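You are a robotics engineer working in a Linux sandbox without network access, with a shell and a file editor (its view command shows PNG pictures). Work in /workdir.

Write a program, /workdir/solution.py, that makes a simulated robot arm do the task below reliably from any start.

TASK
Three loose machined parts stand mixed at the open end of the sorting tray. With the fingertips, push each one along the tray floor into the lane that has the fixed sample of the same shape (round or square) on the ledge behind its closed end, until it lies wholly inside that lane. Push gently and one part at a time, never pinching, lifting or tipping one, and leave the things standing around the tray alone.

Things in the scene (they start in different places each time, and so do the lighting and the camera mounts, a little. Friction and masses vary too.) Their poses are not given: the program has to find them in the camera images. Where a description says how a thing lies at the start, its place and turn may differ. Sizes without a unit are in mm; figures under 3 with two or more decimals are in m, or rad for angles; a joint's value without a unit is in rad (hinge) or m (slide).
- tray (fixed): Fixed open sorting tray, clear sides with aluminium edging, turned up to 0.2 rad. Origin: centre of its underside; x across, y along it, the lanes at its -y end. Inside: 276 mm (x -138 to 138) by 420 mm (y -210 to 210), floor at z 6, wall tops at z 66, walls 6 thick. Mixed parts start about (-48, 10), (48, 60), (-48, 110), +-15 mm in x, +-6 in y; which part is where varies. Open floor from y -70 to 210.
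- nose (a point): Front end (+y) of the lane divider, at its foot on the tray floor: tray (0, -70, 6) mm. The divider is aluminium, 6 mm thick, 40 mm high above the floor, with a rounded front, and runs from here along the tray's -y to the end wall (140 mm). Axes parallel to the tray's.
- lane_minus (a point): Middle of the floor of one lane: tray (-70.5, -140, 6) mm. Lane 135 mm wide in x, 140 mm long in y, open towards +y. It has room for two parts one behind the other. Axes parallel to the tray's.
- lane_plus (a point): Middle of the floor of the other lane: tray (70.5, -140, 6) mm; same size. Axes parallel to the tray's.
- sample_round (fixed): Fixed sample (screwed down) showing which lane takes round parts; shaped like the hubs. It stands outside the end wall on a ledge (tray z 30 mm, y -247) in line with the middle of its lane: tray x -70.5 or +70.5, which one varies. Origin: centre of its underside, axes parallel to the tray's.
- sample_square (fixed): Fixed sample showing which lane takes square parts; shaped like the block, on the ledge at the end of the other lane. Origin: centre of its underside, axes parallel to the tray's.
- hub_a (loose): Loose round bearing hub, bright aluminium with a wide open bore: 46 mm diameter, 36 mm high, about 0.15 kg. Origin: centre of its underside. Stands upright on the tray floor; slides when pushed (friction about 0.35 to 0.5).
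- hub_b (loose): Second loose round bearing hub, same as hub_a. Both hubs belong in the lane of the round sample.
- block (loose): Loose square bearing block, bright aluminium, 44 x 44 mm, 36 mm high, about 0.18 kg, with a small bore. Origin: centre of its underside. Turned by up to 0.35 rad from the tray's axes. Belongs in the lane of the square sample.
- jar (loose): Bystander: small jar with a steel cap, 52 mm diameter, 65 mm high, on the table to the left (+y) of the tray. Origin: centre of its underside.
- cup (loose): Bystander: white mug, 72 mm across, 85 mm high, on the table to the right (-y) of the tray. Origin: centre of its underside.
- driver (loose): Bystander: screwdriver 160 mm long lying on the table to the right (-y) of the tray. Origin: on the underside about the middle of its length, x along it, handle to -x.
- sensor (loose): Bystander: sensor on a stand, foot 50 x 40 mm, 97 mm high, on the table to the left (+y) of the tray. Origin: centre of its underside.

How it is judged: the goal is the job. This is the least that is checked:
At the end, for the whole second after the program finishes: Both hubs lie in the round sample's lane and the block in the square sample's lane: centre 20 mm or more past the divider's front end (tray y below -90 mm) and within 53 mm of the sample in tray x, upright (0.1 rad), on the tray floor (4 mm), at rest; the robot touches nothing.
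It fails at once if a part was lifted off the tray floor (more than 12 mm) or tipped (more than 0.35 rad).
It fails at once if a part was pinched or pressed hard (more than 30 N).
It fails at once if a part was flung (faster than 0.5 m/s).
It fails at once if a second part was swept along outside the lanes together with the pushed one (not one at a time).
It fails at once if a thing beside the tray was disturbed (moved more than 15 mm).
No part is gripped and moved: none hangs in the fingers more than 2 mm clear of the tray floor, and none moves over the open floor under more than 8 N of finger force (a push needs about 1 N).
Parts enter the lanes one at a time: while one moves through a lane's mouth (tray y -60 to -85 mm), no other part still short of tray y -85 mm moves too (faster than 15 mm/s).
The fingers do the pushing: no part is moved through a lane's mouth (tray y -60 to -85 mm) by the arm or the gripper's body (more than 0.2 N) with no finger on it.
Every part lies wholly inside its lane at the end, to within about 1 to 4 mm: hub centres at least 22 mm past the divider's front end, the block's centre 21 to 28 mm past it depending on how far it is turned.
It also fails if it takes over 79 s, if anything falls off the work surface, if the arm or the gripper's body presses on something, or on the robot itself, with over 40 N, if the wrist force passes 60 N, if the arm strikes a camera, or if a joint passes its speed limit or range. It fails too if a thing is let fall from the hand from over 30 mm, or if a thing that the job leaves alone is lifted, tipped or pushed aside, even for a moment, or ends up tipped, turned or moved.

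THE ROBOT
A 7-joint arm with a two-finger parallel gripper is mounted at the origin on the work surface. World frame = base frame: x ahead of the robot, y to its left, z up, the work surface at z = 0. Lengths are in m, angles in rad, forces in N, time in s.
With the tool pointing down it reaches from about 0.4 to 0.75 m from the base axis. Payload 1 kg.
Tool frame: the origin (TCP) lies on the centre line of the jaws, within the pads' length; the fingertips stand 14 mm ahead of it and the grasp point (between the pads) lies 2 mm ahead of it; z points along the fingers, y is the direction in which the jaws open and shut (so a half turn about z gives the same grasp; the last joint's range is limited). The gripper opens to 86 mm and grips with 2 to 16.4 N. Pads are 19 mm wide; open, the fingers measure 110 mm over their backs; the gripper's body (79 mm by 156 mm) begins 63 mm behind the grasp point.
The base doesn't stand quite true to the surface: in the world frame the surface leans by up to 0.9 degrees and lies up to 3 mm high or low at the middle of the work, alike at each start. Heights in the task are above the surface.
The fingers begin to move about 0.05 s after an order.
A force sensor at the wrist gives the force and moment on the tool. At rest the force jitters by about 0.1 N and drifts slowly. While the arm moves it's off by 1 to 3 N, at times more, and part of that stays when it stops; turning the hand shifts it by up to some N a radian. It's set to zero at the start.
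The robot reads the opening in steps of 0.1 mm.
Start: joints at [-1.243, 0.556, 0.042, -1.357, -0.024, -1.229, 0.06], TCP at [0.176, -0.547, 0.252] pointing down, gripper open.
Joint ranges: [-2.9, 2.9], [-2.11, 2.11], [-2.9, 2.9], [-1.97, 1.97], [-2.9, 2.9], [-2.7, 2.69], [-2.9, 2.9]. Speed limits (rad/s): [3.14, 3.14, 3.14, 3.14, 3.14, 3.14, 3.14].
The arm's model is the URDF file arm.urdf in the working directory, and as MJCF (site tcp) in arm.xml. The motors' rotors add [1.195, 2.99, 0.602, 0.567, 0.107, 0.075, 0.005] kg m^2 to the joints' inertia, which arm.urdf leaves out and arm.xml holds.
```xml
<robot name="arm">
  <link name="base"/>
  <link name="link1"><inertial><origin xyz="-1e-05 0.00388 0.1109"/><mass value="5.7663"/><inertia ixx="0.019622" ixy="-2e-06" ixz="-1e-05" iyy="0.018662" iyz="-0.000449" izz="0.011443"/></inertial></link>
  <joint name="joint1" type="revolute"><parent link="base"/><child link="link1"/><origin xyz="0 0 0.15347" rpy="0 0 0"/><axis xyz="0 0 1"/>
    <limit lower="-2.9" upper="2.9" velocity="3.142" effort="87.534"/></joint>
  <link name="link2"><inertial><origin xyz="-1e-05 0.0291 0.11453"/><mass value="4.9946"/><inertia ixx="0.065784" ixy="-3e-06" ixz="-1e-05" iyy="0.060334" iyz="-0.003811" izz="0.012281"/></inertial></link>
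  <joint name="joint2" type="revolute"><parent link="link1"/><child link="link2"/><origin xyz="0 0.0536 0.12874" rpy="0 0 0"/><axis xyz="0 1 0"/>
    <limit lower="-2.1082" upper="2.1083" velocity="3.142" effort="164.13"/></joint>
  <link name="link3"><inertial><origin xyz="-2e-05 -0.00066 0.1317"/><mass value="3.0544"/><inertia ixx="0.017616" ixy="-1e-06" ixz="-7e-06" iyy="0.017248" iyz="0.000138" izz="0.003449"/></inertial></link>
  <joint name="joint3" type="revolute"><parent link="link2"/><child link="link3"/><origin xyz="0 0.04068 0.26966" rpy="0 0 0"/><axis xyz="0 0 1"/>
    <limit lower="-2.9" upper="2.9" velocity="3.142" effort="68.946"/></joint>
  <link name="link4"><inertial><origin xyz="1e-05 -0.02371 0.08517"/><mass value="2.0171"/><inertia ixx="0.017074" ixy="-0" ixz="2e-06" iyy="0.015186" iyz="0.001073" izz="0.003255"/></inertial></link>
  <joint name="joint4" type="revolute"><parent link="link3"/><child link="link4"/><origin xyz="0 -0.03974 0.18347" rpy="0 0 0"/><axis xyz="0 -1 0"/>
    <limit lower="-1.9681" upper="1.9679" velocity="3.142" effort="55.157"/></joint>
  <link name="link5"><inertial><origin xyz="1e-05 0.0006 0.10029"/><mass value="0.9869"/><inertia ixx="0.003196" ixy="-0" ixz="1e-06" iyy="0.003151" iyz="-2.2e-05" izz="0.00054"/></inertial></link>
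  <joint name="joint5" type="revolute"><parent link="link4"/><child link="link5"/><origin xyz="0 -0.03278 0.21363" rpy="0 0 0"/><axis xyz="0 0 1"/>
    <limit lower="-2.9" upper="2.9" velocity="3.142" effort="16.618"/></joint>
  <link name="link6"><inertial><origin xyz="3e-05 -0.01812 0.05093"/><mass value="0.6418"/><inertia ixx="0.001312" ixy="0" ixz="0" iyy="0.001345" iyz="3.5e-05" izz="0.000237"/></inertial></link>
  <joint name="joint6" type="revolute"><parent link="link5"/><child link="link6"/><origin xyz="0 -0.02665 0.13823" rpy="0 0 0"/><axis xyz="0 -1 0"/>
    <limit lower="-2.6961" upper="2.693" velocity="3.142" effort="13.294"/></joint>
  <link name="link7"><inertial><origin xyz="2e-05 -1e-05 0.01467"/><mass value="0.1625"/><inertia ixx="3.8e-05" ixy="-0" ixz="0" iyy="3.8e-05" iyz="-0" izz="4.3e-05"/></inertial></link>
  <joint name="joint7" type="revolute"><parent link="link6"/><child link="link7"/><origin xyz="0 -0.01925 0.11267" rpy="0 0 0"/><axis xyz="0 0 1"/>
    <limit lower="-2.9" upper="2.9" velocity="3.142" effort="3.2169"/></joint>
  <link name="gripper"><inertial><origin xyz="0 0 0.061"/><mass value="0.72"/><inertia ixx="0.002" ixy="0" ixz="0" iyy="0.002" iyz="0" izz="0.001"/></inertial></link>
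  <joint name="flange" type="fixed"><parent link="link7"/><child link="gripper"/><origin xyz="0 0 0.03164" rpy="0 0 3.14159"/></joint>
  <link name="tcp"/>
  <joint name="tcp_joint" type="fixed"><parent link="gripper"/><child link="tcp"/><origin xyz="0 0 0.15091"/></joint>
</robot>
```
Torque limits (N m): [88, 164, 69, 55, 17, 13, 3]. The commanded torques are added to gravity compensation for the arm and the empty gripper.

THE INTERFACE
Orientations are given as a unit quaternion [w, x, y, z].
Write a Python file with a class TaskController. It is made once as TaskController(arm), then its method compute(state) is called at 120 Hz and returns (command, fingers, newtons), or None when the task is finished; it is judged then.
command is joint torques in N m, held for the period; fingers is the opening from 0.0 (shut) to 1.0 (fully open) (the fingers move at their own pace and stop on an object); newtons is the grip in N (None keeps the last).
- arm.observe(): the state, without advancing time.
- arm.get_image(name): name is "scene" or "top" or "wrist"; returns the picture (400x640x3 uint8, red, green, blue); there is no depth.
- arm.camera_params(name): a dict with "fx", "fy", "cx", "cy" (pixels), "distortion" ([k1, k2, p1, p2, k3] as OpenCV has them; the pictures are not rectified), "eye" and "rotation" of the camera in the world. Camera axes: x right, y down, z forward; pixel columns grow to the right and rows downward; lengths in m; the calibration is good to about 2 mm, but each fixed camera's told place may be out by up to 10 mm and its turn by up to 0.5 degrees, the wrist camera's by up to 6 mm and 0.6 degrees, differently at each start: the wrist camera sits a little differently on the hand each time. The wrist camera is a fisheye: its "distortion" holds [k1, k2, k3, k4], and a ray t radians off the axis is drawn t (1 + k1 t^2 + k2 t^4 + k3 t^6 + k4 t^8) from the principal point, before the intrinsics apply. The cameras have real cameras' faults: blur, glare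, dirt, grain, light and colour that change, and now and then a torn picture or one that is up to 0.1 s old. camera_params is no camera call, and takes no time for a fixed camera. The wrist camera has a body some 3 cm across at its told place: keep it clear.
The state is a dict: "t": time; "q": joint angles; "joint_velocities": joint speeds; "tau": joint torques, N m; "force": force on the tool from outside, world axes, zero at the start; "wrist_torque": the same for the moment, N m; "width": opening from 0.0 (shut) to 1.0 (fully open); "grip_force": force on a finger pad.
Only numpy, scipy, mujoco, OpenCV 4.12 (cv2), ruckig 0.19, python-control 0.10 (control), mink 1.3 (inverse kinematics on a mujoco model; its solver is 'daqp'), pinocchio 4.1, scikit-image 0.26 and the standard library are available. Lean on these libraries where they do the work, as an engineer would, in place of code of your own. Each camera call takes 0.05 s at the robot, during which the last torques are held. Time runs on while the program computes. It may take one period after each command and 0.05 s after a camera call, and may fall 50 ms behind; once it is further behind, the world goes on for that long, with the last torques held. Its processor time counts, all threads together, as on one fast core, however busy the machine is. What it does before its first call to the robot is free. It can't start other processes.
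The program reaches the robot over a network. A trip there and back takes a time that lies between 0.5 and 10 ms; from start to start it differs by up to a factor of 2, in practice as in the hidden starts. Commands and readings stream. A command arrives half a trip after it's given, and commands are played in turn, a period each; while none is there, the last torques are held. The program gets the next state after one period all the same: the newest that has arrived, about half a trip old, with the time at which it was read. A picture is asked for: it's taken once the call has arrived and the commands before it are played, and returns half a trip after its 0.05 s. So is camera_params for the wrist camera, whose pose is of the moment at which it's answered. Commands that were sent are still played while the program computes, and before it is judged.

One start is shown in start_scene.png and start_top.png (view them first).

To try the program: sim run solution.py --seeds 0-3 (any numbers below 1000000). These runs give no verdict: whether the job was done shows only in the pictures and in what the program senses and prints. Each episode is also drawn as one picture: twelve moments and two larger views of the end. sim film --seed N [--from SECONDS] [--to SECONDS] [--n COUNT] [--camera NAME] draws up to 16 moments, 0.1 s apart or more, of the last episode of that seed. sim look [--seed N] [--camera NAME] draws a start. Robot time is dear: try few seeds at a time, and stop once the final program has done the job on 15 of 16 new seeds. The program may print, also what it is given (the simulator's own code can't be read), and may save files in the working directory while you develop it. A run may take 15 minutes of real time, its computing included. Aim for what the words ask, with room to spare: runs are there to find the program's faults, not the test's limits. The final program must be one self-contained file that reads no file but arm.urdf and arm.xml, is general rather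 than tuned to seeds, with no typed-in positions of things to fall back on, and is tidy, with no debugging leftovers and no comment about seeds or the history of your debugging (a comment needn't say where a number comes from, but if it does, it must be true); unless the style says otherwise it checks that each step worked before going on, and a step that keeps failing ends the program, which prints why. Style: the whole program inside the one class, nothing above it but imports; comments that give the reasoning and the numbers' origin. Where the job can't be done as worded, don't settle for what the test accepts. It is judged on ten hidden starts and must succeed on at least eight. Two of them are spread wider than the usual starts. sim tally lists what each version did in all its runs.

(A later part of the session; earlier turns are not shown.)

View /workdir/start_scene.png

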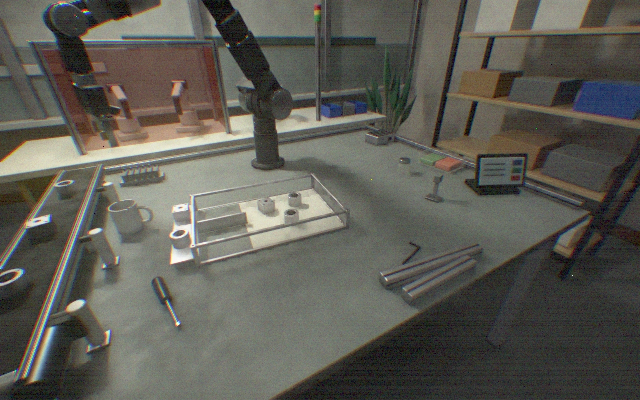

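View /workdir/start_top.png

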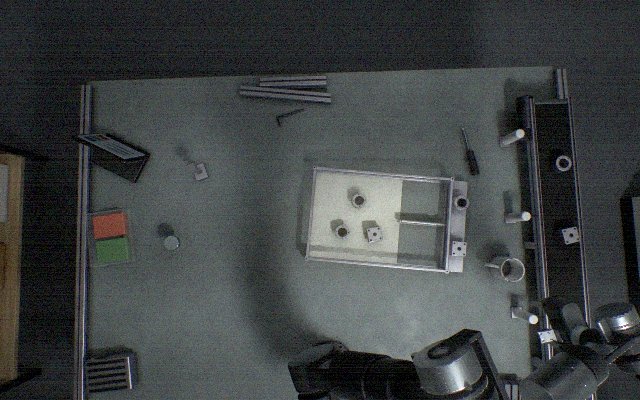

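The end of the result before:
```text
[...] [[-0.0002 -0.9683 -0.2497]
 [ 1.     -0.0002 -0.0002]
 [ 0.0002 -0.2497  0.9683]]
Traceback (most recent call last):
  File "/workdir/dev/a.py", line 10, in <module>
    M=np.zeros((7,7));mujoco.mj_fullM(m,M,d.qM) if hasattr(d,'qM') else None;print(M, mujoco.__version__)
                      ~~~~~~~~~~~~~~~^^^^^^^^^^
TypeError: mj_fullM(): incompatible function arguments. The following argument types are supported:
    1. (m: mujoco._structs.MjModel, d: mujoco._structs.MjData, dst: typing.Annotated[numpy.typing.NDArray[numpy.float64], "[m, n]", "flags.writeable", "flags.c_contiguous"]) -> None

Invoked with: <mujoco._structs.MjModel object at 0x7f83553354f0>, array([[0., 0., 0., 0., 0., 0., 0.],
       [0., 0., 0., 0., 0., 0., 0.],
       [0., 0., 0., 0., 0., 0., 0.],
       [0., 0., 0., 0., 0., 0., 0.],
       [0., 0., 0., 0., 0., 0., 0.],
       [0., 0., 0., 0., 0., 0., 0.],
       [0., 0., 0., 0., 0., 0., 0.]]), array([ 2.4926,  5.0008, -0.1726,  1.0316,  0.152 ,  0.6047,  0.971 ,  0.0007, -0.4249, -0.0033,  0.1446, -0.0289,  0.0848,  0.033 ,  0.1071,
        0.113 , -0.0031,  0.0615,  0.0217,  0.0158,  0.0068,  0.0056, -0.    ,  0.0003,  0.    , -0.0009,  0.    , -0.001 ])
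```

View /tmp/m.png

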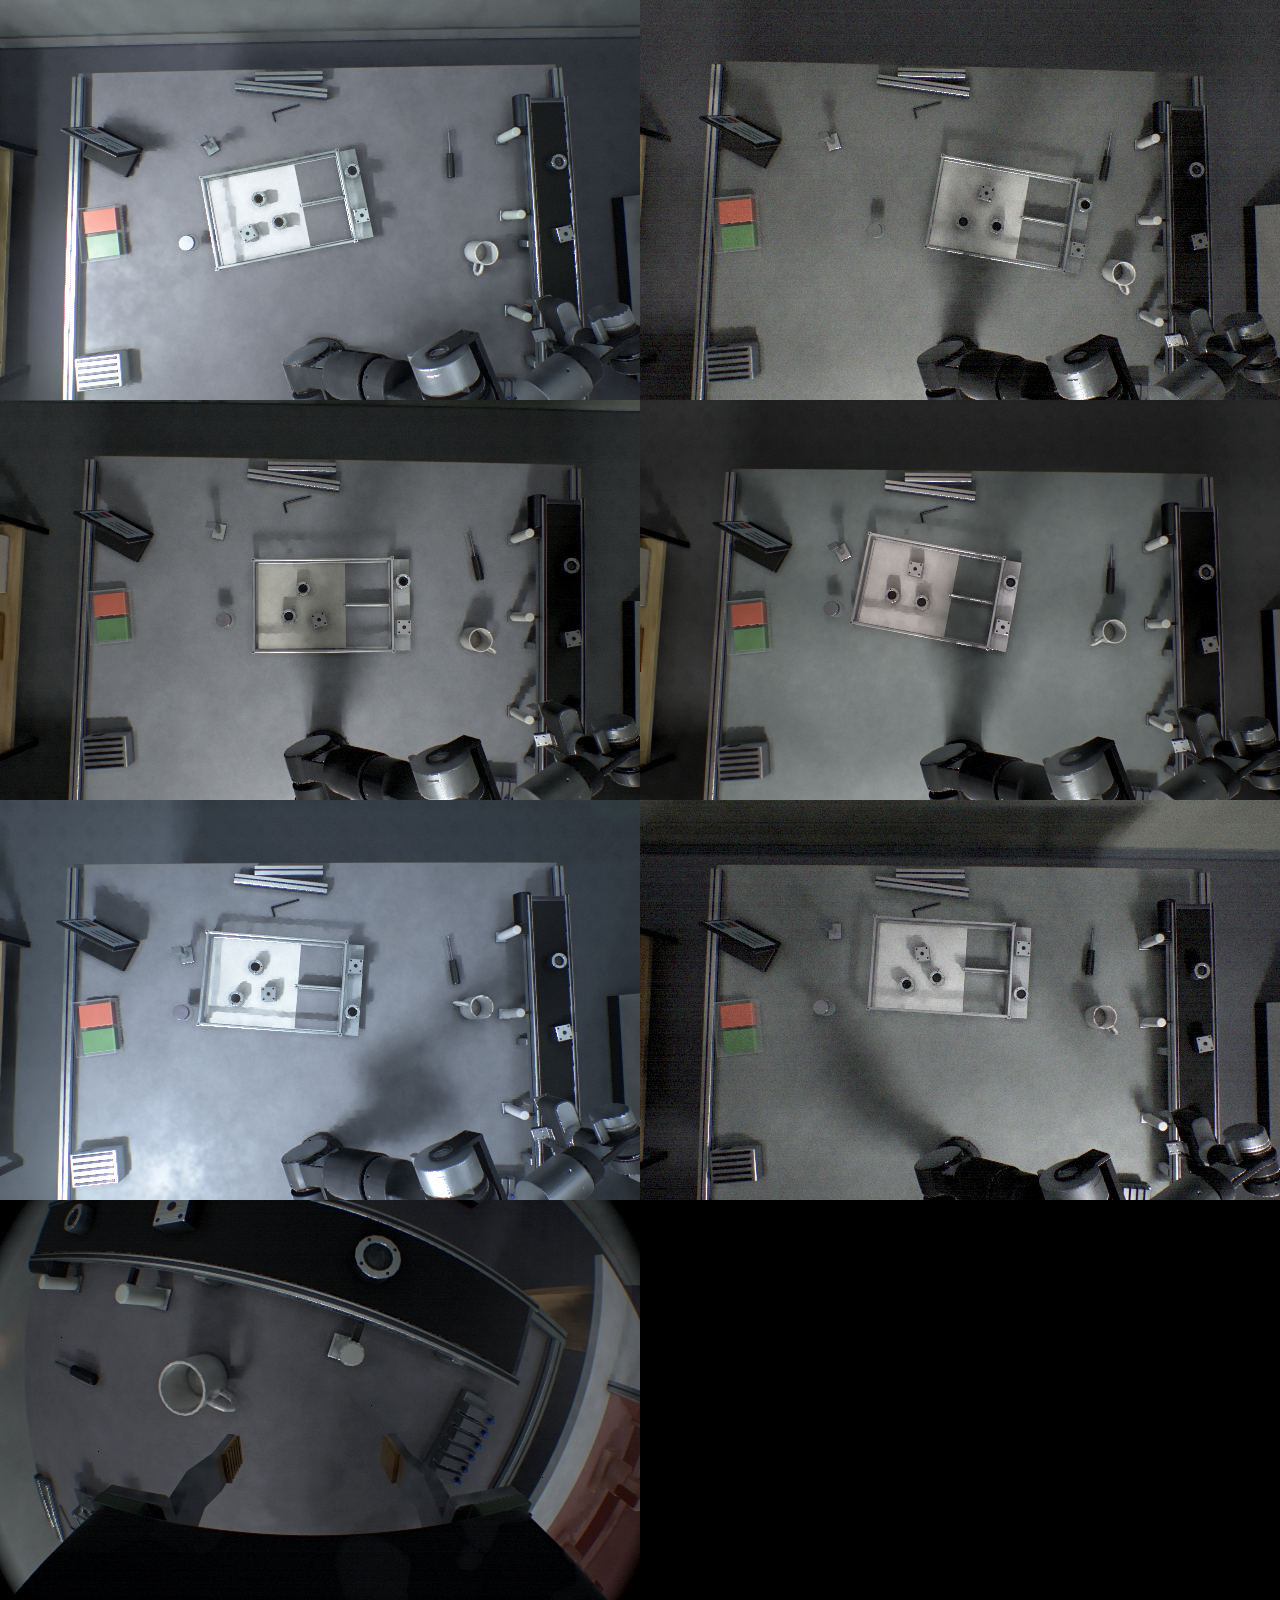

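```bash
cd /workdir; cat > dev/top.py <<'E'
import numpy as np,pickle,glob,cv2,time
from scipy.spatial.transform import Rotation as Ro
out=[]
for f in sorted(glob.glob('data/g_*')):
    D=pickle.load(open(f,'rb'));c=D['par']['top']
    im=np.median(np.array(D['top'][:3]),0).astype(np.float32)
    K=np.array([[c['fx'],0,c['cx']],[0,c['fy'],c['cy']],[0,0,1]]);R=Ro.from_quat(c['rotation'],scalar_first=True).as_matrix()
    X,Y=np.meshgrid(np.arange(.25,.85,.0015),np.arange(-.5,.45,.0015),indexing='ij')
    P=(np.stack([X,Y,X*0+.066],-1).reshape(-1,3)-c['eye'])@R
    uv=cv2.projectPoints(P,np.zeros(3),np.zeros(3),K,c['distortion'])[0].reshape(*X.shape,2).astype('f4')
    o=cv2.remap(im,uv,None,cv2.INTER_CUBIC)
    out.append(np.clip(o*110/o.mean(),0,255)[...,::-1])
cv2.imwrite('/tmp/m.png',np.vstack([np.hstack(out[k:k+2]) for k in (0,2,4)]))
E
python dev/top.py
```

View /tmp/m.png

```text
[ WARN:0@2.832] global loadsave.cpp:1063 imwrite_ Unsupported depth image for selected encoder is fallbacked to CV_8U.
```

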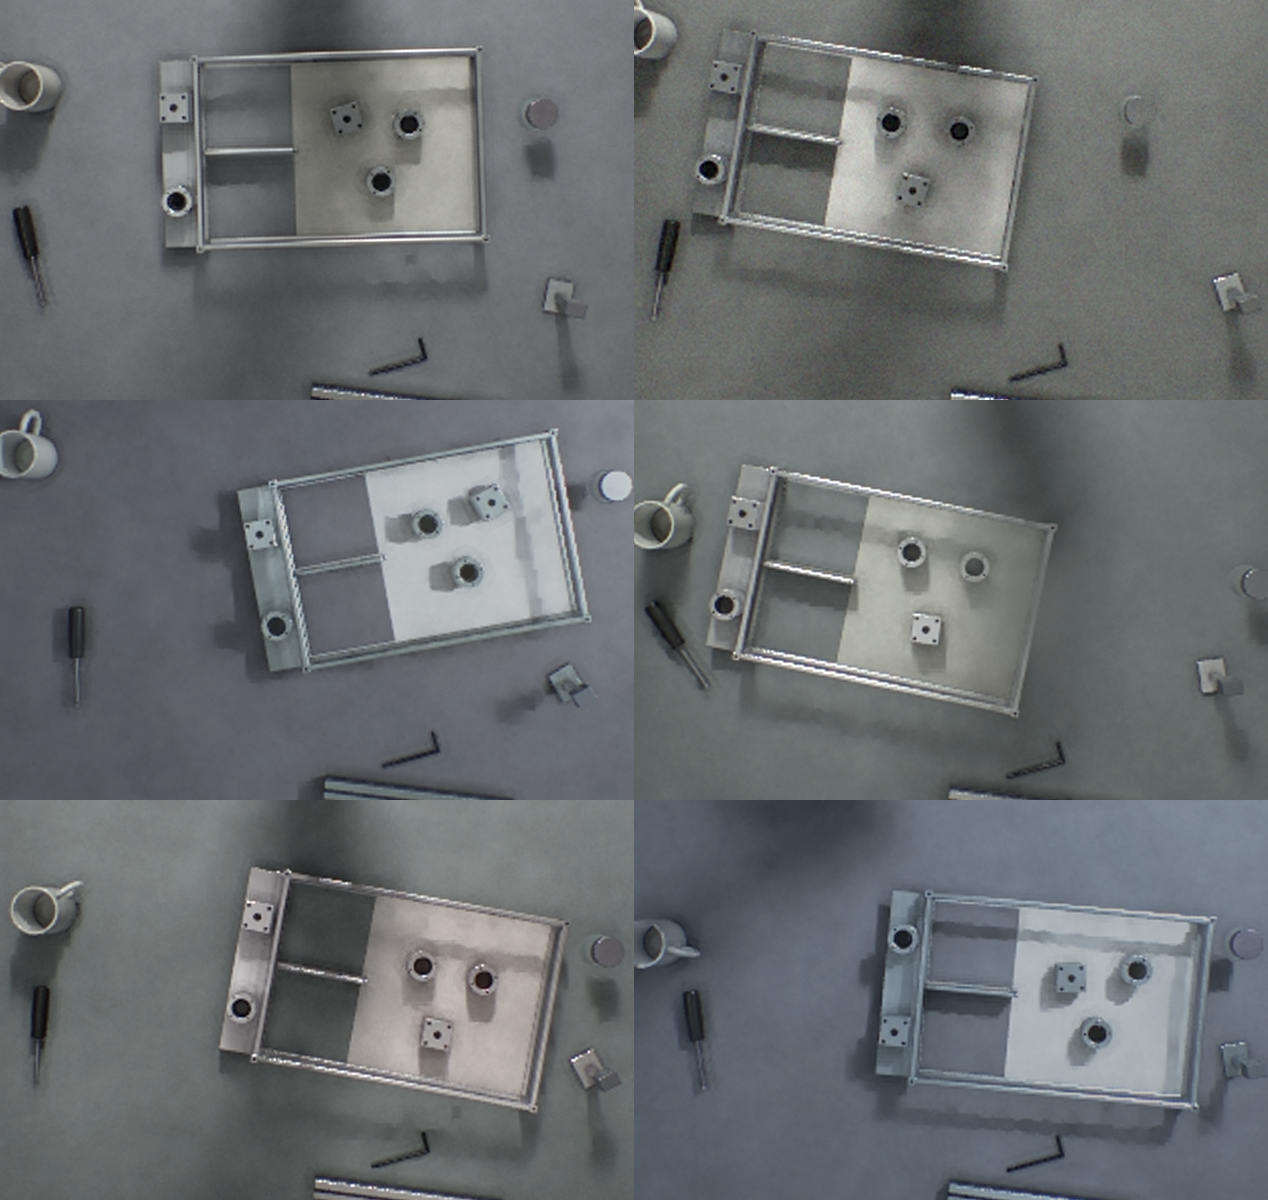

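```bash
cd /workdir; cat > dev/reach.py <<'E'
import numpy as np,mujoco
from scipy.optimize import minimize
np.set_printoptions(precision=3,suppress=True,linewidth=150)
m=mujoco.MjModel.from_xml_path('arm.xml');d=mujoco.MjData(m)
def fk(q):
    d.qpos[:]=q;mujoco.mj_kinematics(m,d);return d.site_xpos[0].copy(),d.site_xmat[0].reshape(3,3).copy()
for z in (.035,.1,.17):
  for j3 in (-1.5,-1.2,-.9,-.6,-.3,0,.3,.6,.9,1.2,1.5):
    o=[]
    for sg in (1,-1):
        b=[(-2.9,2.9),(-2.05,2.05),(j3,j3),(-1.92,-.3),(-2.8,2.8),(-2.6,2.6),(0,0)]
        r=minimize(lambda q:sg*fk(q)[0][0],[-j3/2,.7,j3,-1.8,0,-.7,0],bounds=b,constraints={'type':'eq','fun':lambda q:np.r_[fk(q)[0][1:]-[0,z],fk(q)[1][:2,2]]},method='SLSQP')
        fk(r.x);o.append((round(sg*r.fun,3),r.x,d.xpos[4].copy()))
    print(z,j3,*o[0],o[1][0])
E
python dev/reach.py
```

```text
0.035 -1.5 0.367 [ 0.66   1.574 -1.5   -1.92   1.598 -1.505  0.   ] [0.302 0.35  0.321] 0.779
0.035 -1.2 0.368 [ 0.669  1.272 -1.2   -1.92   1.395 -1.131  0.   ] [0.281 0.325 0.451] 0.779
0.035 -0.9 0.379 [ 0.589  1.018 -0.9   -1.92   1.133 -0.827  0.   ] [0.268 0.263 0.546] 0.781
0.035 -0.6 0.401 [ 0.445  0.843 -0.6   -1.92   0.795 -0.632  0.   ] [0.266 0.195 0.6  ] 0.784
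0.035 -0.3 0.432 [ 0.261  0.738 -0.3   -1.92   0.396 -0.541  0.   ] [0.272 0.131 0.625] 0.789
0.035 0 0.467 [ 0.052  0.686  0.    -1.92  -0.    -0.536  0.   ] [0.284 0.069 0.633] 0.795
0.035 0.3 0.501 [-0.166  0.677  0.3   -1.92  -0.338 -0.593  0.   ] [0.298 0.007 0.628] 0.801
0.035 0.6 0.53 [-0.377  0.709  0.6   -1.92  -0.608 -0.7    0.   ] [ 0.313 -0.058  0.611] 0.807
0.035 0.9 0.553 [-0.569  0.79   0.9   -1.92  -0.828 -0.856  0.   ] [ 0.327 -0.127  0.579] 0.812
0.035 1.2 0.57 [-0.73   0.932  1.2   -1.92  -1.019 -1.073  0.   ] [ 0.341 -0.198  0.523] 0.816
0.035 1.5 0.58 [-0.841  1.152  1.5   -1.92  -1.194 -1.369  0.   ] [ 0.355 -0.259  0.43 ] 0.819
0.1 -1.5 0.355 [ 0.69   1.374 -1.5   -1.92   1.409 -1.438  0.   ] [0.278 0.349 0.41 ] 0.773
0.1 -1.2 0.358 [ 0.708  1.073 -1.2   -1.92   1.178 -1.09   0.   ] [0.237 0.308 0.531] 0.773
0.1 -0.9 0.372 [ 0.627  0.835 -0.9   -1.92   0.888 -0.846  0.   ] [0.214 0.241 0.609] 0.774
0.1 -0.6 0.395 [ 0.471  0.68  -0.6   -1.92   0.57  -0.717  0.   ] [0.21  0.176 0.649] 0.778
0.1 -0.3 0.425 [ 0.271  0.589 -0.3   -1.92   0.267 -0.671  0.   ] [0.218 0.119 0.665] 0.783
0.1 0 0.456 [ 0.053  0.545  0.    -1.92   0.    -0.676  0.   ] [0.232 0.067 0.67 ] 0.788
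0.1 0.3 0.486 [-0.168  0.538  0.3   -1.92  -0.232 -0.717  0.   ] [0.248 0.015 0.665] 0.794
0.1 0.6 0.514 [-0.38   0.565  0.6   -1.92  -0.44  -0.79   0.   ] [ 0.266 -0.04   0.653] 0.8
0.1 0.9 0.538 [-0.575  0.633  0.9   -1.92  -0.633 -0.9    0.   ] [ 0.284 -0.101  0.629] 0.806
0.1 1.2 0.556 [-0.741  0.757  1.2   -1.92  -0.82  -1.067  0.   ] [ 0.304 -0.169  0.586] 0.81
0.1 1.5 0.569 [-0.858  0.958  1.5   -1.92  -1.003 -1.317  0.   ] [ 0.326 -0.238  0.51 ] 0.813
0.17 -1.5 0.329 [ 0.762  1.141 -1.5   -1.92   1.184 -1.367  0.   ] [0.223 0.339 0.507] 0.759
0.17 -1.2 0.336 [ 0.789  0.841 -1.2   -1.92   0.915 -1.068  0.   ] [0.164 0.278 0.612] 0.759
0.17 -0.9 0.354 [ 0.693  0.624 -0.9   -1.92   0.623 -0.903  0.   ] [0.14  0.207 0.668] 0.761
0.17 -0.6 0.377 [ 0.511  0.494 -0.6   -1.92   0.368 -0.838  0.   ] [0.14  0.149 0.692] 0.765
0.17 -0.3 0.404 [ 0.289  0.422 -0.3   -1.92   0.166 -0.823  0.   ] [0.152 0.104 0.7  ] 0.769
0.17 0 0.433 [ 0.056  0.388  0.    -1.92   0.    -0.834  0.   ] [0.168 0.064 0.702] 0.775
0.17 0.3 0.461 [-0.174  0.382  0.3   -1.92  -0.146 -0.86   0.   ] [0.187 0.024 0.698] 0.781
0.17 0.6 0.488 [-0.394  0.403  0.6   -1.92  -0.286 -0.903  0.   ] [ 0.207 -0.019  0.69 ] 0.787
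0.17 0.9 0.511 [-0.597  0.457  0.9   -1.92  -0.432 -0.971  0.   ] [ 0.227 -0.07   0.675] 0.793
0.17 1.2 0.531 [-0.772  0.558  1.2   -1.92  -0.594 -1.081  0.   ] [ 0.25  -0.132  0.647] 0.797
0.17 1.5 0.546 [-0.9    0.734  1.5   -1.92  -0.775 -1.268  0.   ] [ 0.278 -0.204  0.592] 0.8
```

```bash
cd /workdir; cat > dev/base.py <<'E'
import cv2
import mink
import mujoco
import numpy as np
from ruckig import InputParameter, Ruckig, Trajectory
from scipy.spatial.transform import Rotation

class Base:
    DT = 1 / 120
    KP = np.array([1100., 1300., 450., 450., 90., 70., 8.])
    KD = np.array([75., 110., 28., 28., 4.5, 3.5, .22])
    KI = 4.0
    I_MAX = np.array([6., 8., 4., 4., 1.5, 1.5, .5])
    ELBOW = -1.0
    def __init__(self, arm):
        cv2.setNumThreads(1)
        self.arm = arm
        self.model = mujoco.MjModel.from_xml_path("arm.xml")
        self.model.opt.gravity[:] = 0
        self.data = mujoco.MjData(self.model)
        self.ik = mink.Configuration(self.model)
        self.ik_tool = mink.FrameTask("tcp", "site", 1.0, 0.3)
        self.ik_elbow = mink.PostureTask(self.model, [0, 0, .3, 0, 0, 0, 0])
        self.ik_elbow.set_target(np.array([0, 0, self.ELBOW, 0, 0, 0, 0]))
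        self.q_ref = None
        self.v_ref = np.zeros(7); self.a_ref = np.zeros(7)
        self.integral = np.zeros(7)
        self.opening = 0.3
        self.job = self.run()
        self.log=[]
    def compute(self, state):
        self.state = state
        if self.q_ref is None:
            self.q_ref = np.array(state["q"])
        try:
            q_next = next(self.job)
        except StopIteration:
            return None
        return self.servo(self.q_ref if q_next is None else q_next), self.opening, 5.0
    def servo(self, q_next):
        v = (q_next - self.q_ref) / self.DT
        a = (v - self.v_ref) / self.DT
        error = self.q_ref - self.state["q"]
        self.integral = np.clip(self.integral + self.KI * self.KP * error * self.DT, -self.I_MAX, self.I_MAX)
        self.data.qpos[:], self.data.qvel[:], self.data.qacc[:] = q_next, v, a
        mujoco.mj_inverse(self.model, self.data)
        tau = self.data.qfrc_inverse + self.KP * error + self.KD * (self.v_ref - self.state["joint_velocities"]) + self.integral
        self.log.append(np.r_[self.state['t'],self.q_ref,self.state['q'],self.v_ref,self.state['joint_velocities'],tau,self.data.qfrc_inverse,self.state['force'],self.state['tau']])
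        self.q_ref, self.v_ref = q_next, v
        return tau
    def fk(self, q):
        self.data.qpos[:] = q
        mujoco.mj_kinematics(self.model, self.data)
        return self.data.site_xmat[0].reshape(3, 3).copy(), self.data.site_xpos[0].copy()
    def solve(self, pose, q, steps):
        x, y, z, yaw = pose
        R = Rotation.from_euler("xz", [np.pi, yaw])
        self.ik_tool.set_target(mink.SE3(np.r_[R.as_quat(scalar_first=True), x, y, z]))
        self.ik.update(q)
        for _ in range(steps):
            v = mink.solve_ik(self.ik, [self.ik_tool, self.ik_elbow], 1.0, "daqp", 1e-6, limits=[])
            self.ik.integrate_inplace(v * min(1, .4 / (np.abs(v).max() + 1e-9)), 1.0)
        return self.ik.q
    def profile(self, v, a):
        inp, tr = InputParameter(1), Trajectory(1)
        inp.current_position, inp.target_position = [0.], [1.]
        inp.max_velocity, inp.max_acceleration, inp.max_jerk = [v], [a], [a / .17]
        Ruckig(1).calculate(inp, tr)
        return [tr.at_time(min(t, tr.duration))[0][0] for t in np.arange(self.DT, tr.duration + self.DT, self.DT)]
    def move_joints(self, q):
        q0 = self.q_ref
        d = np.abs((q - q0) / [1.2,1.,1.2,1.2,1.5,1.5,2.2]).max()
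        for s in self.profile(1 / d, 2.2 / d):
            yield q0 + s * (q - q0)
    def wait(self, t):
        for _ in range(round(t / self.DT)):
            yield
    def find_tray(self, image, cam):
        step = 0.003
        xs, ys = np.arange(0.15, 0.95, step), np.arange(-0.6, 0.55, step)
        X, Y = np.meshgrid(xs, ys)
        R = Rotation.from_quat(cam["rotation"], scalar_first=True).as_matrix()
        P = (np.dstack([X, Y, np.full_like(X, 0.066)]) - cam["eye"]) @ R
        n = P[..., :2] / P[..., 2:]
        r2 = (n ** 2).sum(-1, keepdims=True)
        k1, k2, _, _, k3 = cam["distortion"]
        uv = n * (1 + r2 * (k1 + r2 * (k2 + r2 * k3))) * [cam["fx"], cam["fy"]] + [cam["cx"], cam["cy"]]
        flat = cv2.remap(np.log(image + 10), uv.astype("f4"), None, cv2.INTER_LINEAR, borderMode=cv2.BORDER_REPLICATE)
        gx, gy = cv2.Sobel(flat, -1, 1, 0), cv2.Sobel(flat, -1, 0, 1)
        scale = 4 * np.median(np.hypot(gx, gy))
        best = (-np.inf,)
        for yaw in np.arange(-0.4, 0.401, 0.025):
            c, s = float(np.cos(yaw)), float(np.sin(yaw))
            across = np.tanh(np.abs(c * gx + s * gy) / scale) - np.tanh(np.abs(c * gy - s * gx) / scale)
            kernel = np.zeros((201, 201), "f4")
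            for a, b, sign in (((-141, -213), (-141, 213), 1), ((141, -213), (141, 213), 1), ((0, -213), (0, -70), 1),
                               ((-141, -213), (141, -213), -1), ((-141, 213), (141, 213), -1), ((-141, -70), (141, -70), -1)):
                ends = np.array([a, b]) * 1e-3 / step @ [[c, s], [-s, c]] + 100
                cv2.line(kernel, *np.round(ends).astype(int).tolist(), sign, 2)
            score = cv2.filter2D(across, -1, kernel, borderType=cv2.BORDER_CONSTANT) / np.abs(kernel).sum()
            _, top, _, (i, j) = cv2.minMaxLoc(score)
            best = max(best, (top, xs[i], ys[j], yaw))
        return best
E
cat > dev/t1.py <<'E'
import sys;sys.path.insert(0,'dev')
from base import *
import pickle,glob,time
np.set_printoptions(precision=3,suppress=True,linewidth=150)
class B(Base):
    def run(s): yield
b=B(None)
for f in sorted(glob.glob('data/g_*')):
    D=pickle.load(open(f,'rb'));t=time.time()
    print(np.array(b.find_tray(np.median(np.array(D['top'][:3]),0).mean(2).astype('f4'),D['par']['top'])),time.time()-t)
for p in [(.5,0),(.4,0),(.4,.2),(.4,-.25),(.72,.2),(.72,-.3)]:
  for yaw in (-1.57,0,1.57): print(p,yaw,b.solve((*p,.035,yaw),np.array([.5,.9,-1,-1.5,1,-1,0]),20))
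t=time.time();b.solve((.5,0,.1,0),b.ik.q,1);print(time.time()-t)
E
python dev/t1.py
```

```text
[0.674 0.474 0.009 0.025] 0.7417309284210205
[ 0.516  0.477 -0.129 -0.175] 0.7221090793609619
[0.546 0.477 0.141 0.175] 0.7226729393005371
[ 0.51   0.54  -0.105 -0.2  ] 0.718198299407959
[ 0.498  0.537  0.114 -0.175] 0.7149820327758789
[ 0.565  0.549  0.138 -0.1  ] 0.4854927062988281
(0.5, 0) -1.57 [ 0.529  1.197 -1.    -1.549  1.124 -1.053  0.781]
(0.5, 0) 0 [ 0.529  1.197 -1.    -1.549  1.124 -1.053 -0.789]
(0.5, 0) 1.57 [ 0.529  1.197 -1.    -1.549  1.124 -1.053 -2.359]
(0.4, 0) -1.57 [ 0.609  1.114 -1.    -1.848  1.202 -0.943  0.588]
(0.4, 0) 0 [ 0.609  1.114 -1.    -1.848  1.202 -0.943 -0.982]
(0.4, 0) 1.57 [ 0.609  1.114 -1.    -1.848  1.202 -0.943 -2.552]
(0.4, 0.2) -1.57 [ 1.038  1.152 -1.    -1.71   1.161 -0.994  1.146]
(0.4, 0.2) 0 [ 1.038  1.152 -1.    -1.71   1.161 -0.994 -0.424]
(0.4, 0.2) 1.57 [ 1.038  1.152 -1.    -1.71   1.161 -0.994 -1.994]
(0.4, -0.25) -1.57 [-0.004  1.173 -1.    -1.637  1.143 -1.021  0.17 ]
(0.4, -0.25) 0 [-0.004  1.173 -1.    -1.637  1.143 -1.021 -1.4  ]
(0.4, -0.25) 1.57 [-0.004  1.173 -1.    -1.637  1.143 -1.021 -2.97 ]
(0.72, 0.2) -1.57 [ 0.457  1.459 -1.    -0.539  1.016 -1.39   1.573]
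(0.72, 0.2) 0 [ 0.457  1.459 -1.    -0.539  1.016 -1.39   0.003]
(0.72, 0.2) 1.57 [ 0.457  1.459 -1.    -0.539  1.016 -1.39  -1.567]
(0.72, -0.3) -1.57 [-0.296  1.516 -1.    -0.301  1.007 -1.463  1.02 ]
(0.72, -0.3) 0 [-0.296  1.516 -1.    -0.301  1.007 -1.463 -0.55 ]
(0.72, -0.3) 1.57 [-0.296  1.516 -1.    -0.301  1.007 -1.463 -2.12 ]
0.0005998611450195312
```

```bash
cd /workdir; cat dev/base.py > dev/r1.py; cat >> dev/r1.py <<'E'
import pickle,time
class TaskController(Base):
    def run(s):
        D={'views':[]}
        ims=[]
        for k in range(3):
            ims.append(s.arm.get_image('top')); yield
        D['top']=ims; D['toppar']=s.arm.camera_params('top'); D['wpar']=s.arm.camera_params('wrist'); yield
        D['q0']=s.state['q']
        sc,x,y,a=s.find_tray(np.median(ims,0).mean(2).astype('f4'),D['toppar']); D['tray']=(x,y,a); print(sc,x,y,a)
        yield
        R=np.array([[np.cos(a),-np.sin(a)],[np.sin(a),np.cos(a)]])
        q=np.array([.5,.9,-1,-1.5,1,-1,0])
        for (tx,ty,z,yaw) in [(-.03,-.08,.17,0),(0,-.08,.17,-1.57),(.03,-.04,.17,-3.0),(0,.06,.12,-1.57)]:
            p=R@[tx,ty]+[x,y]
            for w in np.linspace(0,1,3): q=s.solve((*p,z,a+yaw),q,8)
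            yield
            yield from s.move_joints(q)
            yield from s.wait(.3)
            ims=[];qs=[]
            for k in range(3):
                ims.append(s.arm.get_image('wrist')); yield
                qs.append(s.state['q'])
            D['views'].append((ims,qs,s.arm.camera_params('wrist'),s.arm.get_image('scene')))
            yield
        D['log']=np.array(s.log)
        pickle.dump(D,open('/workdir/data/w_%d.pkl'%(time.time()*1000),'wb'))
E
sim run dev/r1.py --seeds 0
cat > dev/pl.py <<'E'
import pickle,glob,sys,numpy as np,matplotlib.pyplot as plt,cv2
D=pickle.load(open(sorted(glob.glob('data/%s_*'%sys.argv[1]))[-1],'rb'));L=D['log'];t=L[:,0]
f,ax=plt.subplots(7,3,figsize=(18,14))
for j in range(7):
    ax[j,0].plot(t,1e3*(L[:,1+j]-L[:,8+j]));ax[j,1].plot(t,L[:,15+j],t,L[:,22+j]);ax[j,2].plot(t,L[:,29+j],t,L[:,36+j])
    for a in ax[j]:a.grid()
plt.tight_layout();plt.savefig('/tmp/p.png',dpi=80)
I=[np.median(v[0],0).astype('u1')[...,::-1] for v in D['views']]
cv2.imwrite('/tmp/m.png',cv2.resize(np.vstack([np.hstack(I[:2]),np.hstack(I[2:4])]),None,fx=1.4,fy=1.4,interpolation=cv2.INTER_CUBIC))
E
python dev/pl.py w
```

View /tmp/p.png

View /tmp/m.png

```text
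seed 0: ran (9.53 s, 0.12 s of it while the program computed)
  peaks (forces smoothed over 0.04 s; joint_speed as a share of its limit): {'wrist_N': 1.46, 'joint_speed': 0.73}
  printed:
    0.5095981359481812 0.5400000000000004 -0.10499999999999954 -0.19999999999999984
seed 0 drawn, picture: /workdir/pics/film_7_0.png
1 run
```

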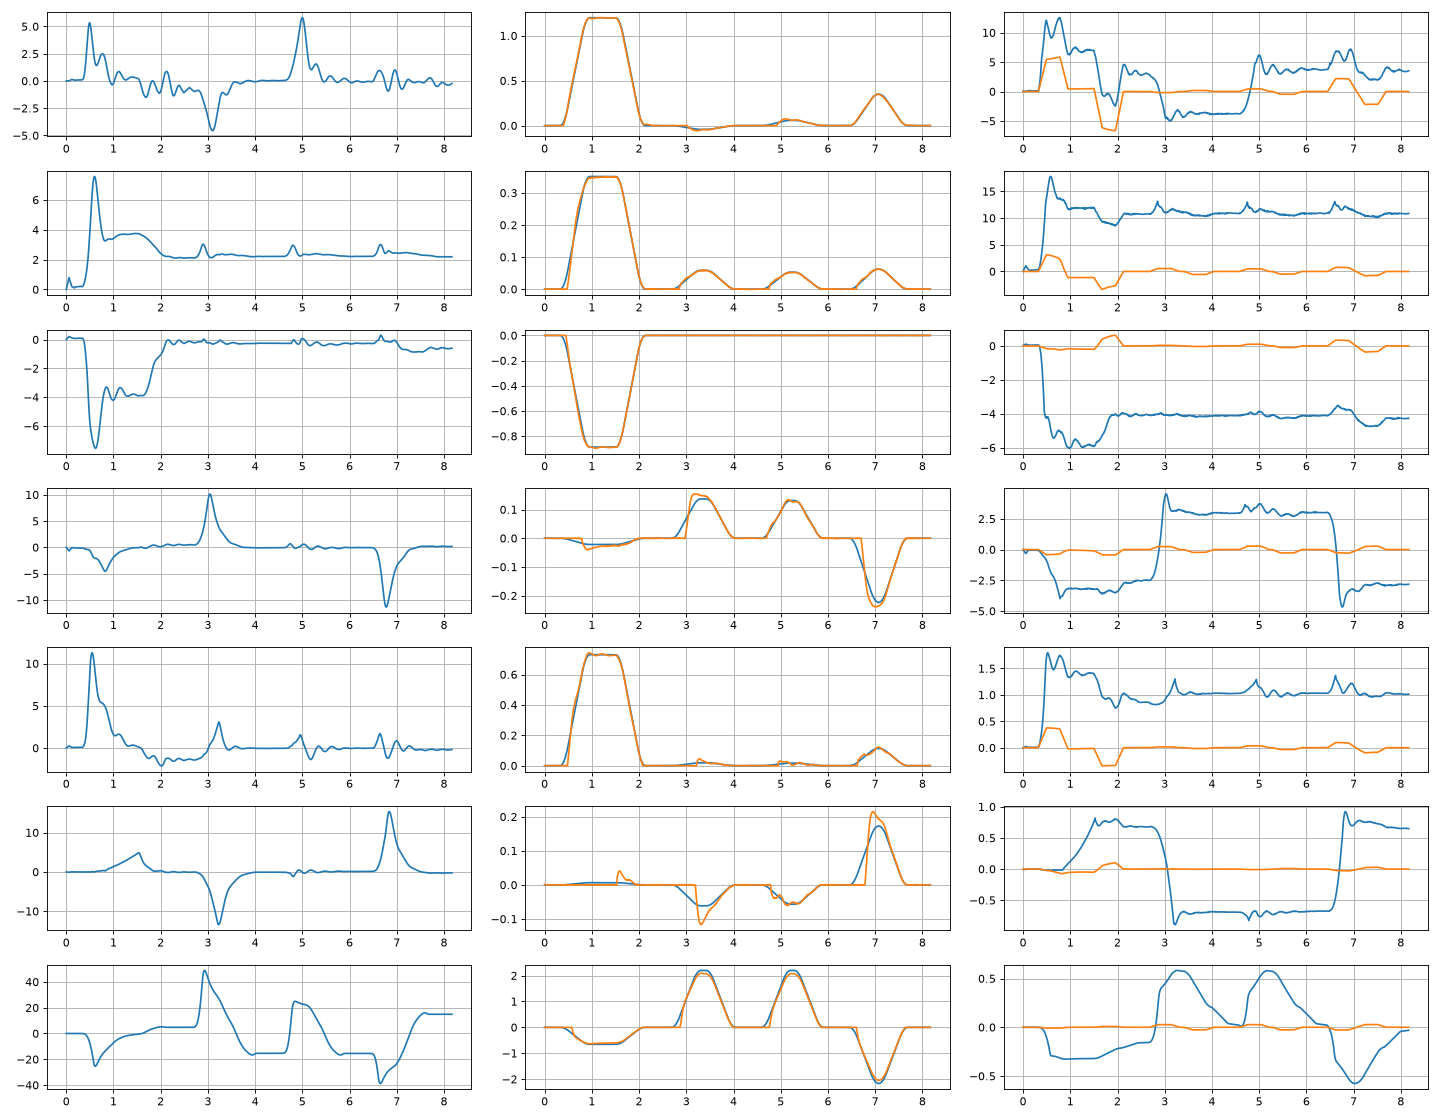

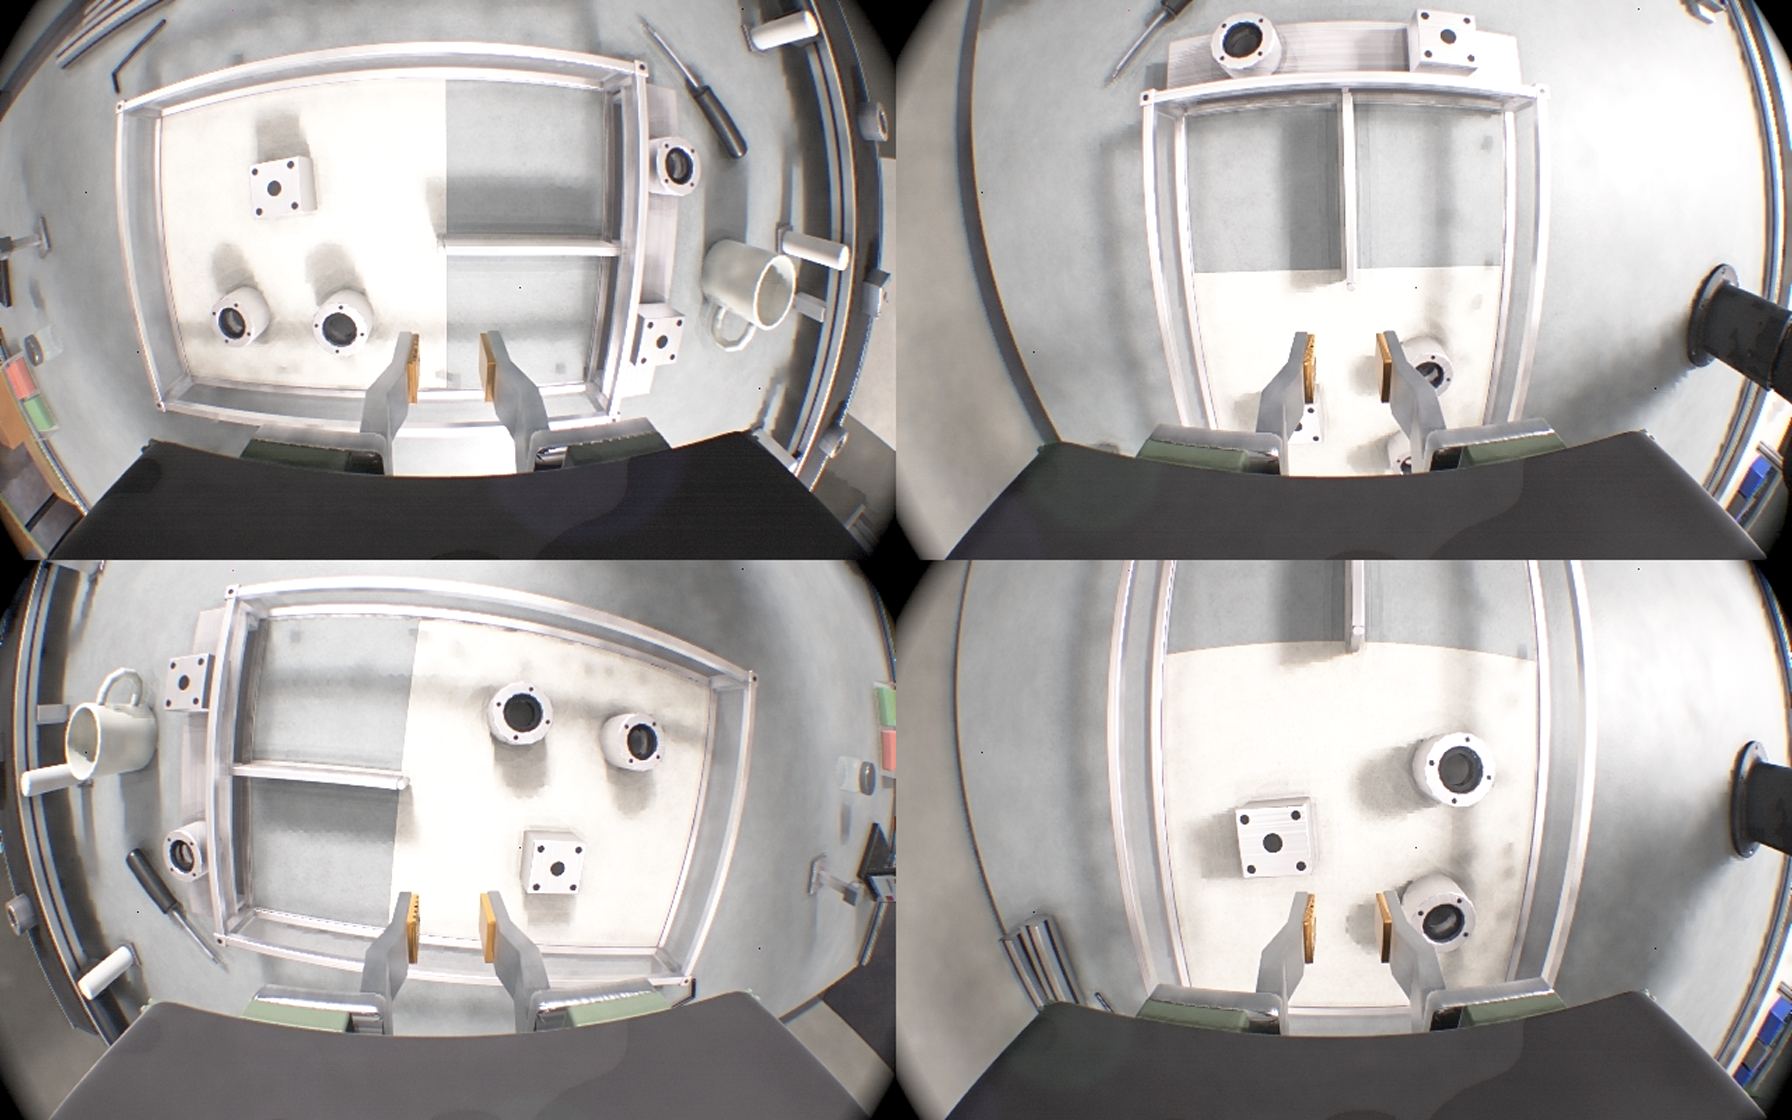

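```bash
cd /workdir; cat > dev/t2.py <<'E'
import sys;sys.path.insert(0,'dev')
from base import *
import pickle,glob,time,matplotlib.pyplot as plt
np.set_printoptions(precision=4,suppress=True,linewidth=150)
class B(Base):
    def run(s): yield
b=B(None)
D=pickle.load(open(sorted(glob.glob('data/w_*'))[0],'rb'))
def proj(P,c):
    r=np.hypot(P[...,0],P[...,1])+1e-12;t=np.arctan2(r,P[...,2]);k=c['distortion'];t2=t*t
    d=t*(1+t2*(k[0]+t2*(k[1]+t2*(k[2]+t2*k[3]))))/r
    return np.stack([P[...,0]*d*c['fx']+c['cx'],P[...,1]*d*c['fy']+c['cy']],-1).astype('f4')
x,y,a=D['tray'];Rt=Rotation.from_euler('z',a).as_matrix()
f,ax=plt.subplots(2,3,figsize=(21,15));ax=ax.ravel()
for k,(ims,qs,c,sc) in enumerate(D['views']):
    R,p=b.fk(qs[-1]);Rc=Rotation.from_quat(c['rotation'],scalar_first=True).as_matrix()
    print(R.T@(c['eye']-p),Rotation.from_matrix(R.T@Rc).as_rotvec())
    X,Y=np.meshgrid(np.arange(-100,100,.25),np.arange(-50,150,.25))
    P=np.dstack([X,Y,X*0+42])*1e-3@Rt.T+[x,y,0]
    if k!=1:
        ax[k].imshow(cv2.remap(np.median(ims,0).astype('u1'),proj((P-c['eye'])@Rc,c),None,cv2.INTER_CUBIC),extent=(-100,100,-50,150),origin='lower')
    else:
        X,Y=np.meshgrid(np.arange(-160,160,.4),np.arange(-300,-50,.4));P=np.dstack([X,Y,X*0+66])*1e-3@Rt.T+[x,y,0]
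        ax[k].imshow(cv2.remap(np.median(ims,0).astype('u1'),proj((P-c['eye'])@Rc,c),None,cv2.INTER_CUBIC),extent=(-160,160,-300,-50),origin='lower')
for k,yy in ((4,12.9),(5,-12.9)):
    X,Z=np.meshgrid(np.arange(-40,40,.2),np.arange(-70,30,.2));P=np.dstack([X,X*0+yy,Z])*1e-3@R.T+p
    ax[k].imshow(cv2.remap(np.median(ims,0).astype('u1'),proj((P-c['eye'])@Rc,c),None,cv2.INTER_CUBIC),extent=(-40,40,-70,30),origin='lower')
plt.tight_layout();plt.savefig('/tmp/p.png',dpi=80)
cv2.imwrite('/tmp/m.png',np.hstack([cv2.resize(v[3][40:260,120:380,::-1],None,fx=3,fy=3,interpolation=cv2.INTER_CUBIC) for v in (D['views'][0],D['views'][3])]))
E
python dev/t2.py
```

View /tmp/p.png

View /tmp/m.png

```text
[ 0.0649 -0.0003 -0.1332] [-0.1979 -0.1982  1.5619]
[ 0.0649 -0.0003 -0.1332] [-0.1979 -0.1982  1.5619]
[ 0.0649 -0.0003 -0.1332] [-0.1979 -0.1982  1.5619]
[ 0.0649 -0.0003 -0.1332] [-0.1979 -0.1982  1.5619]
```

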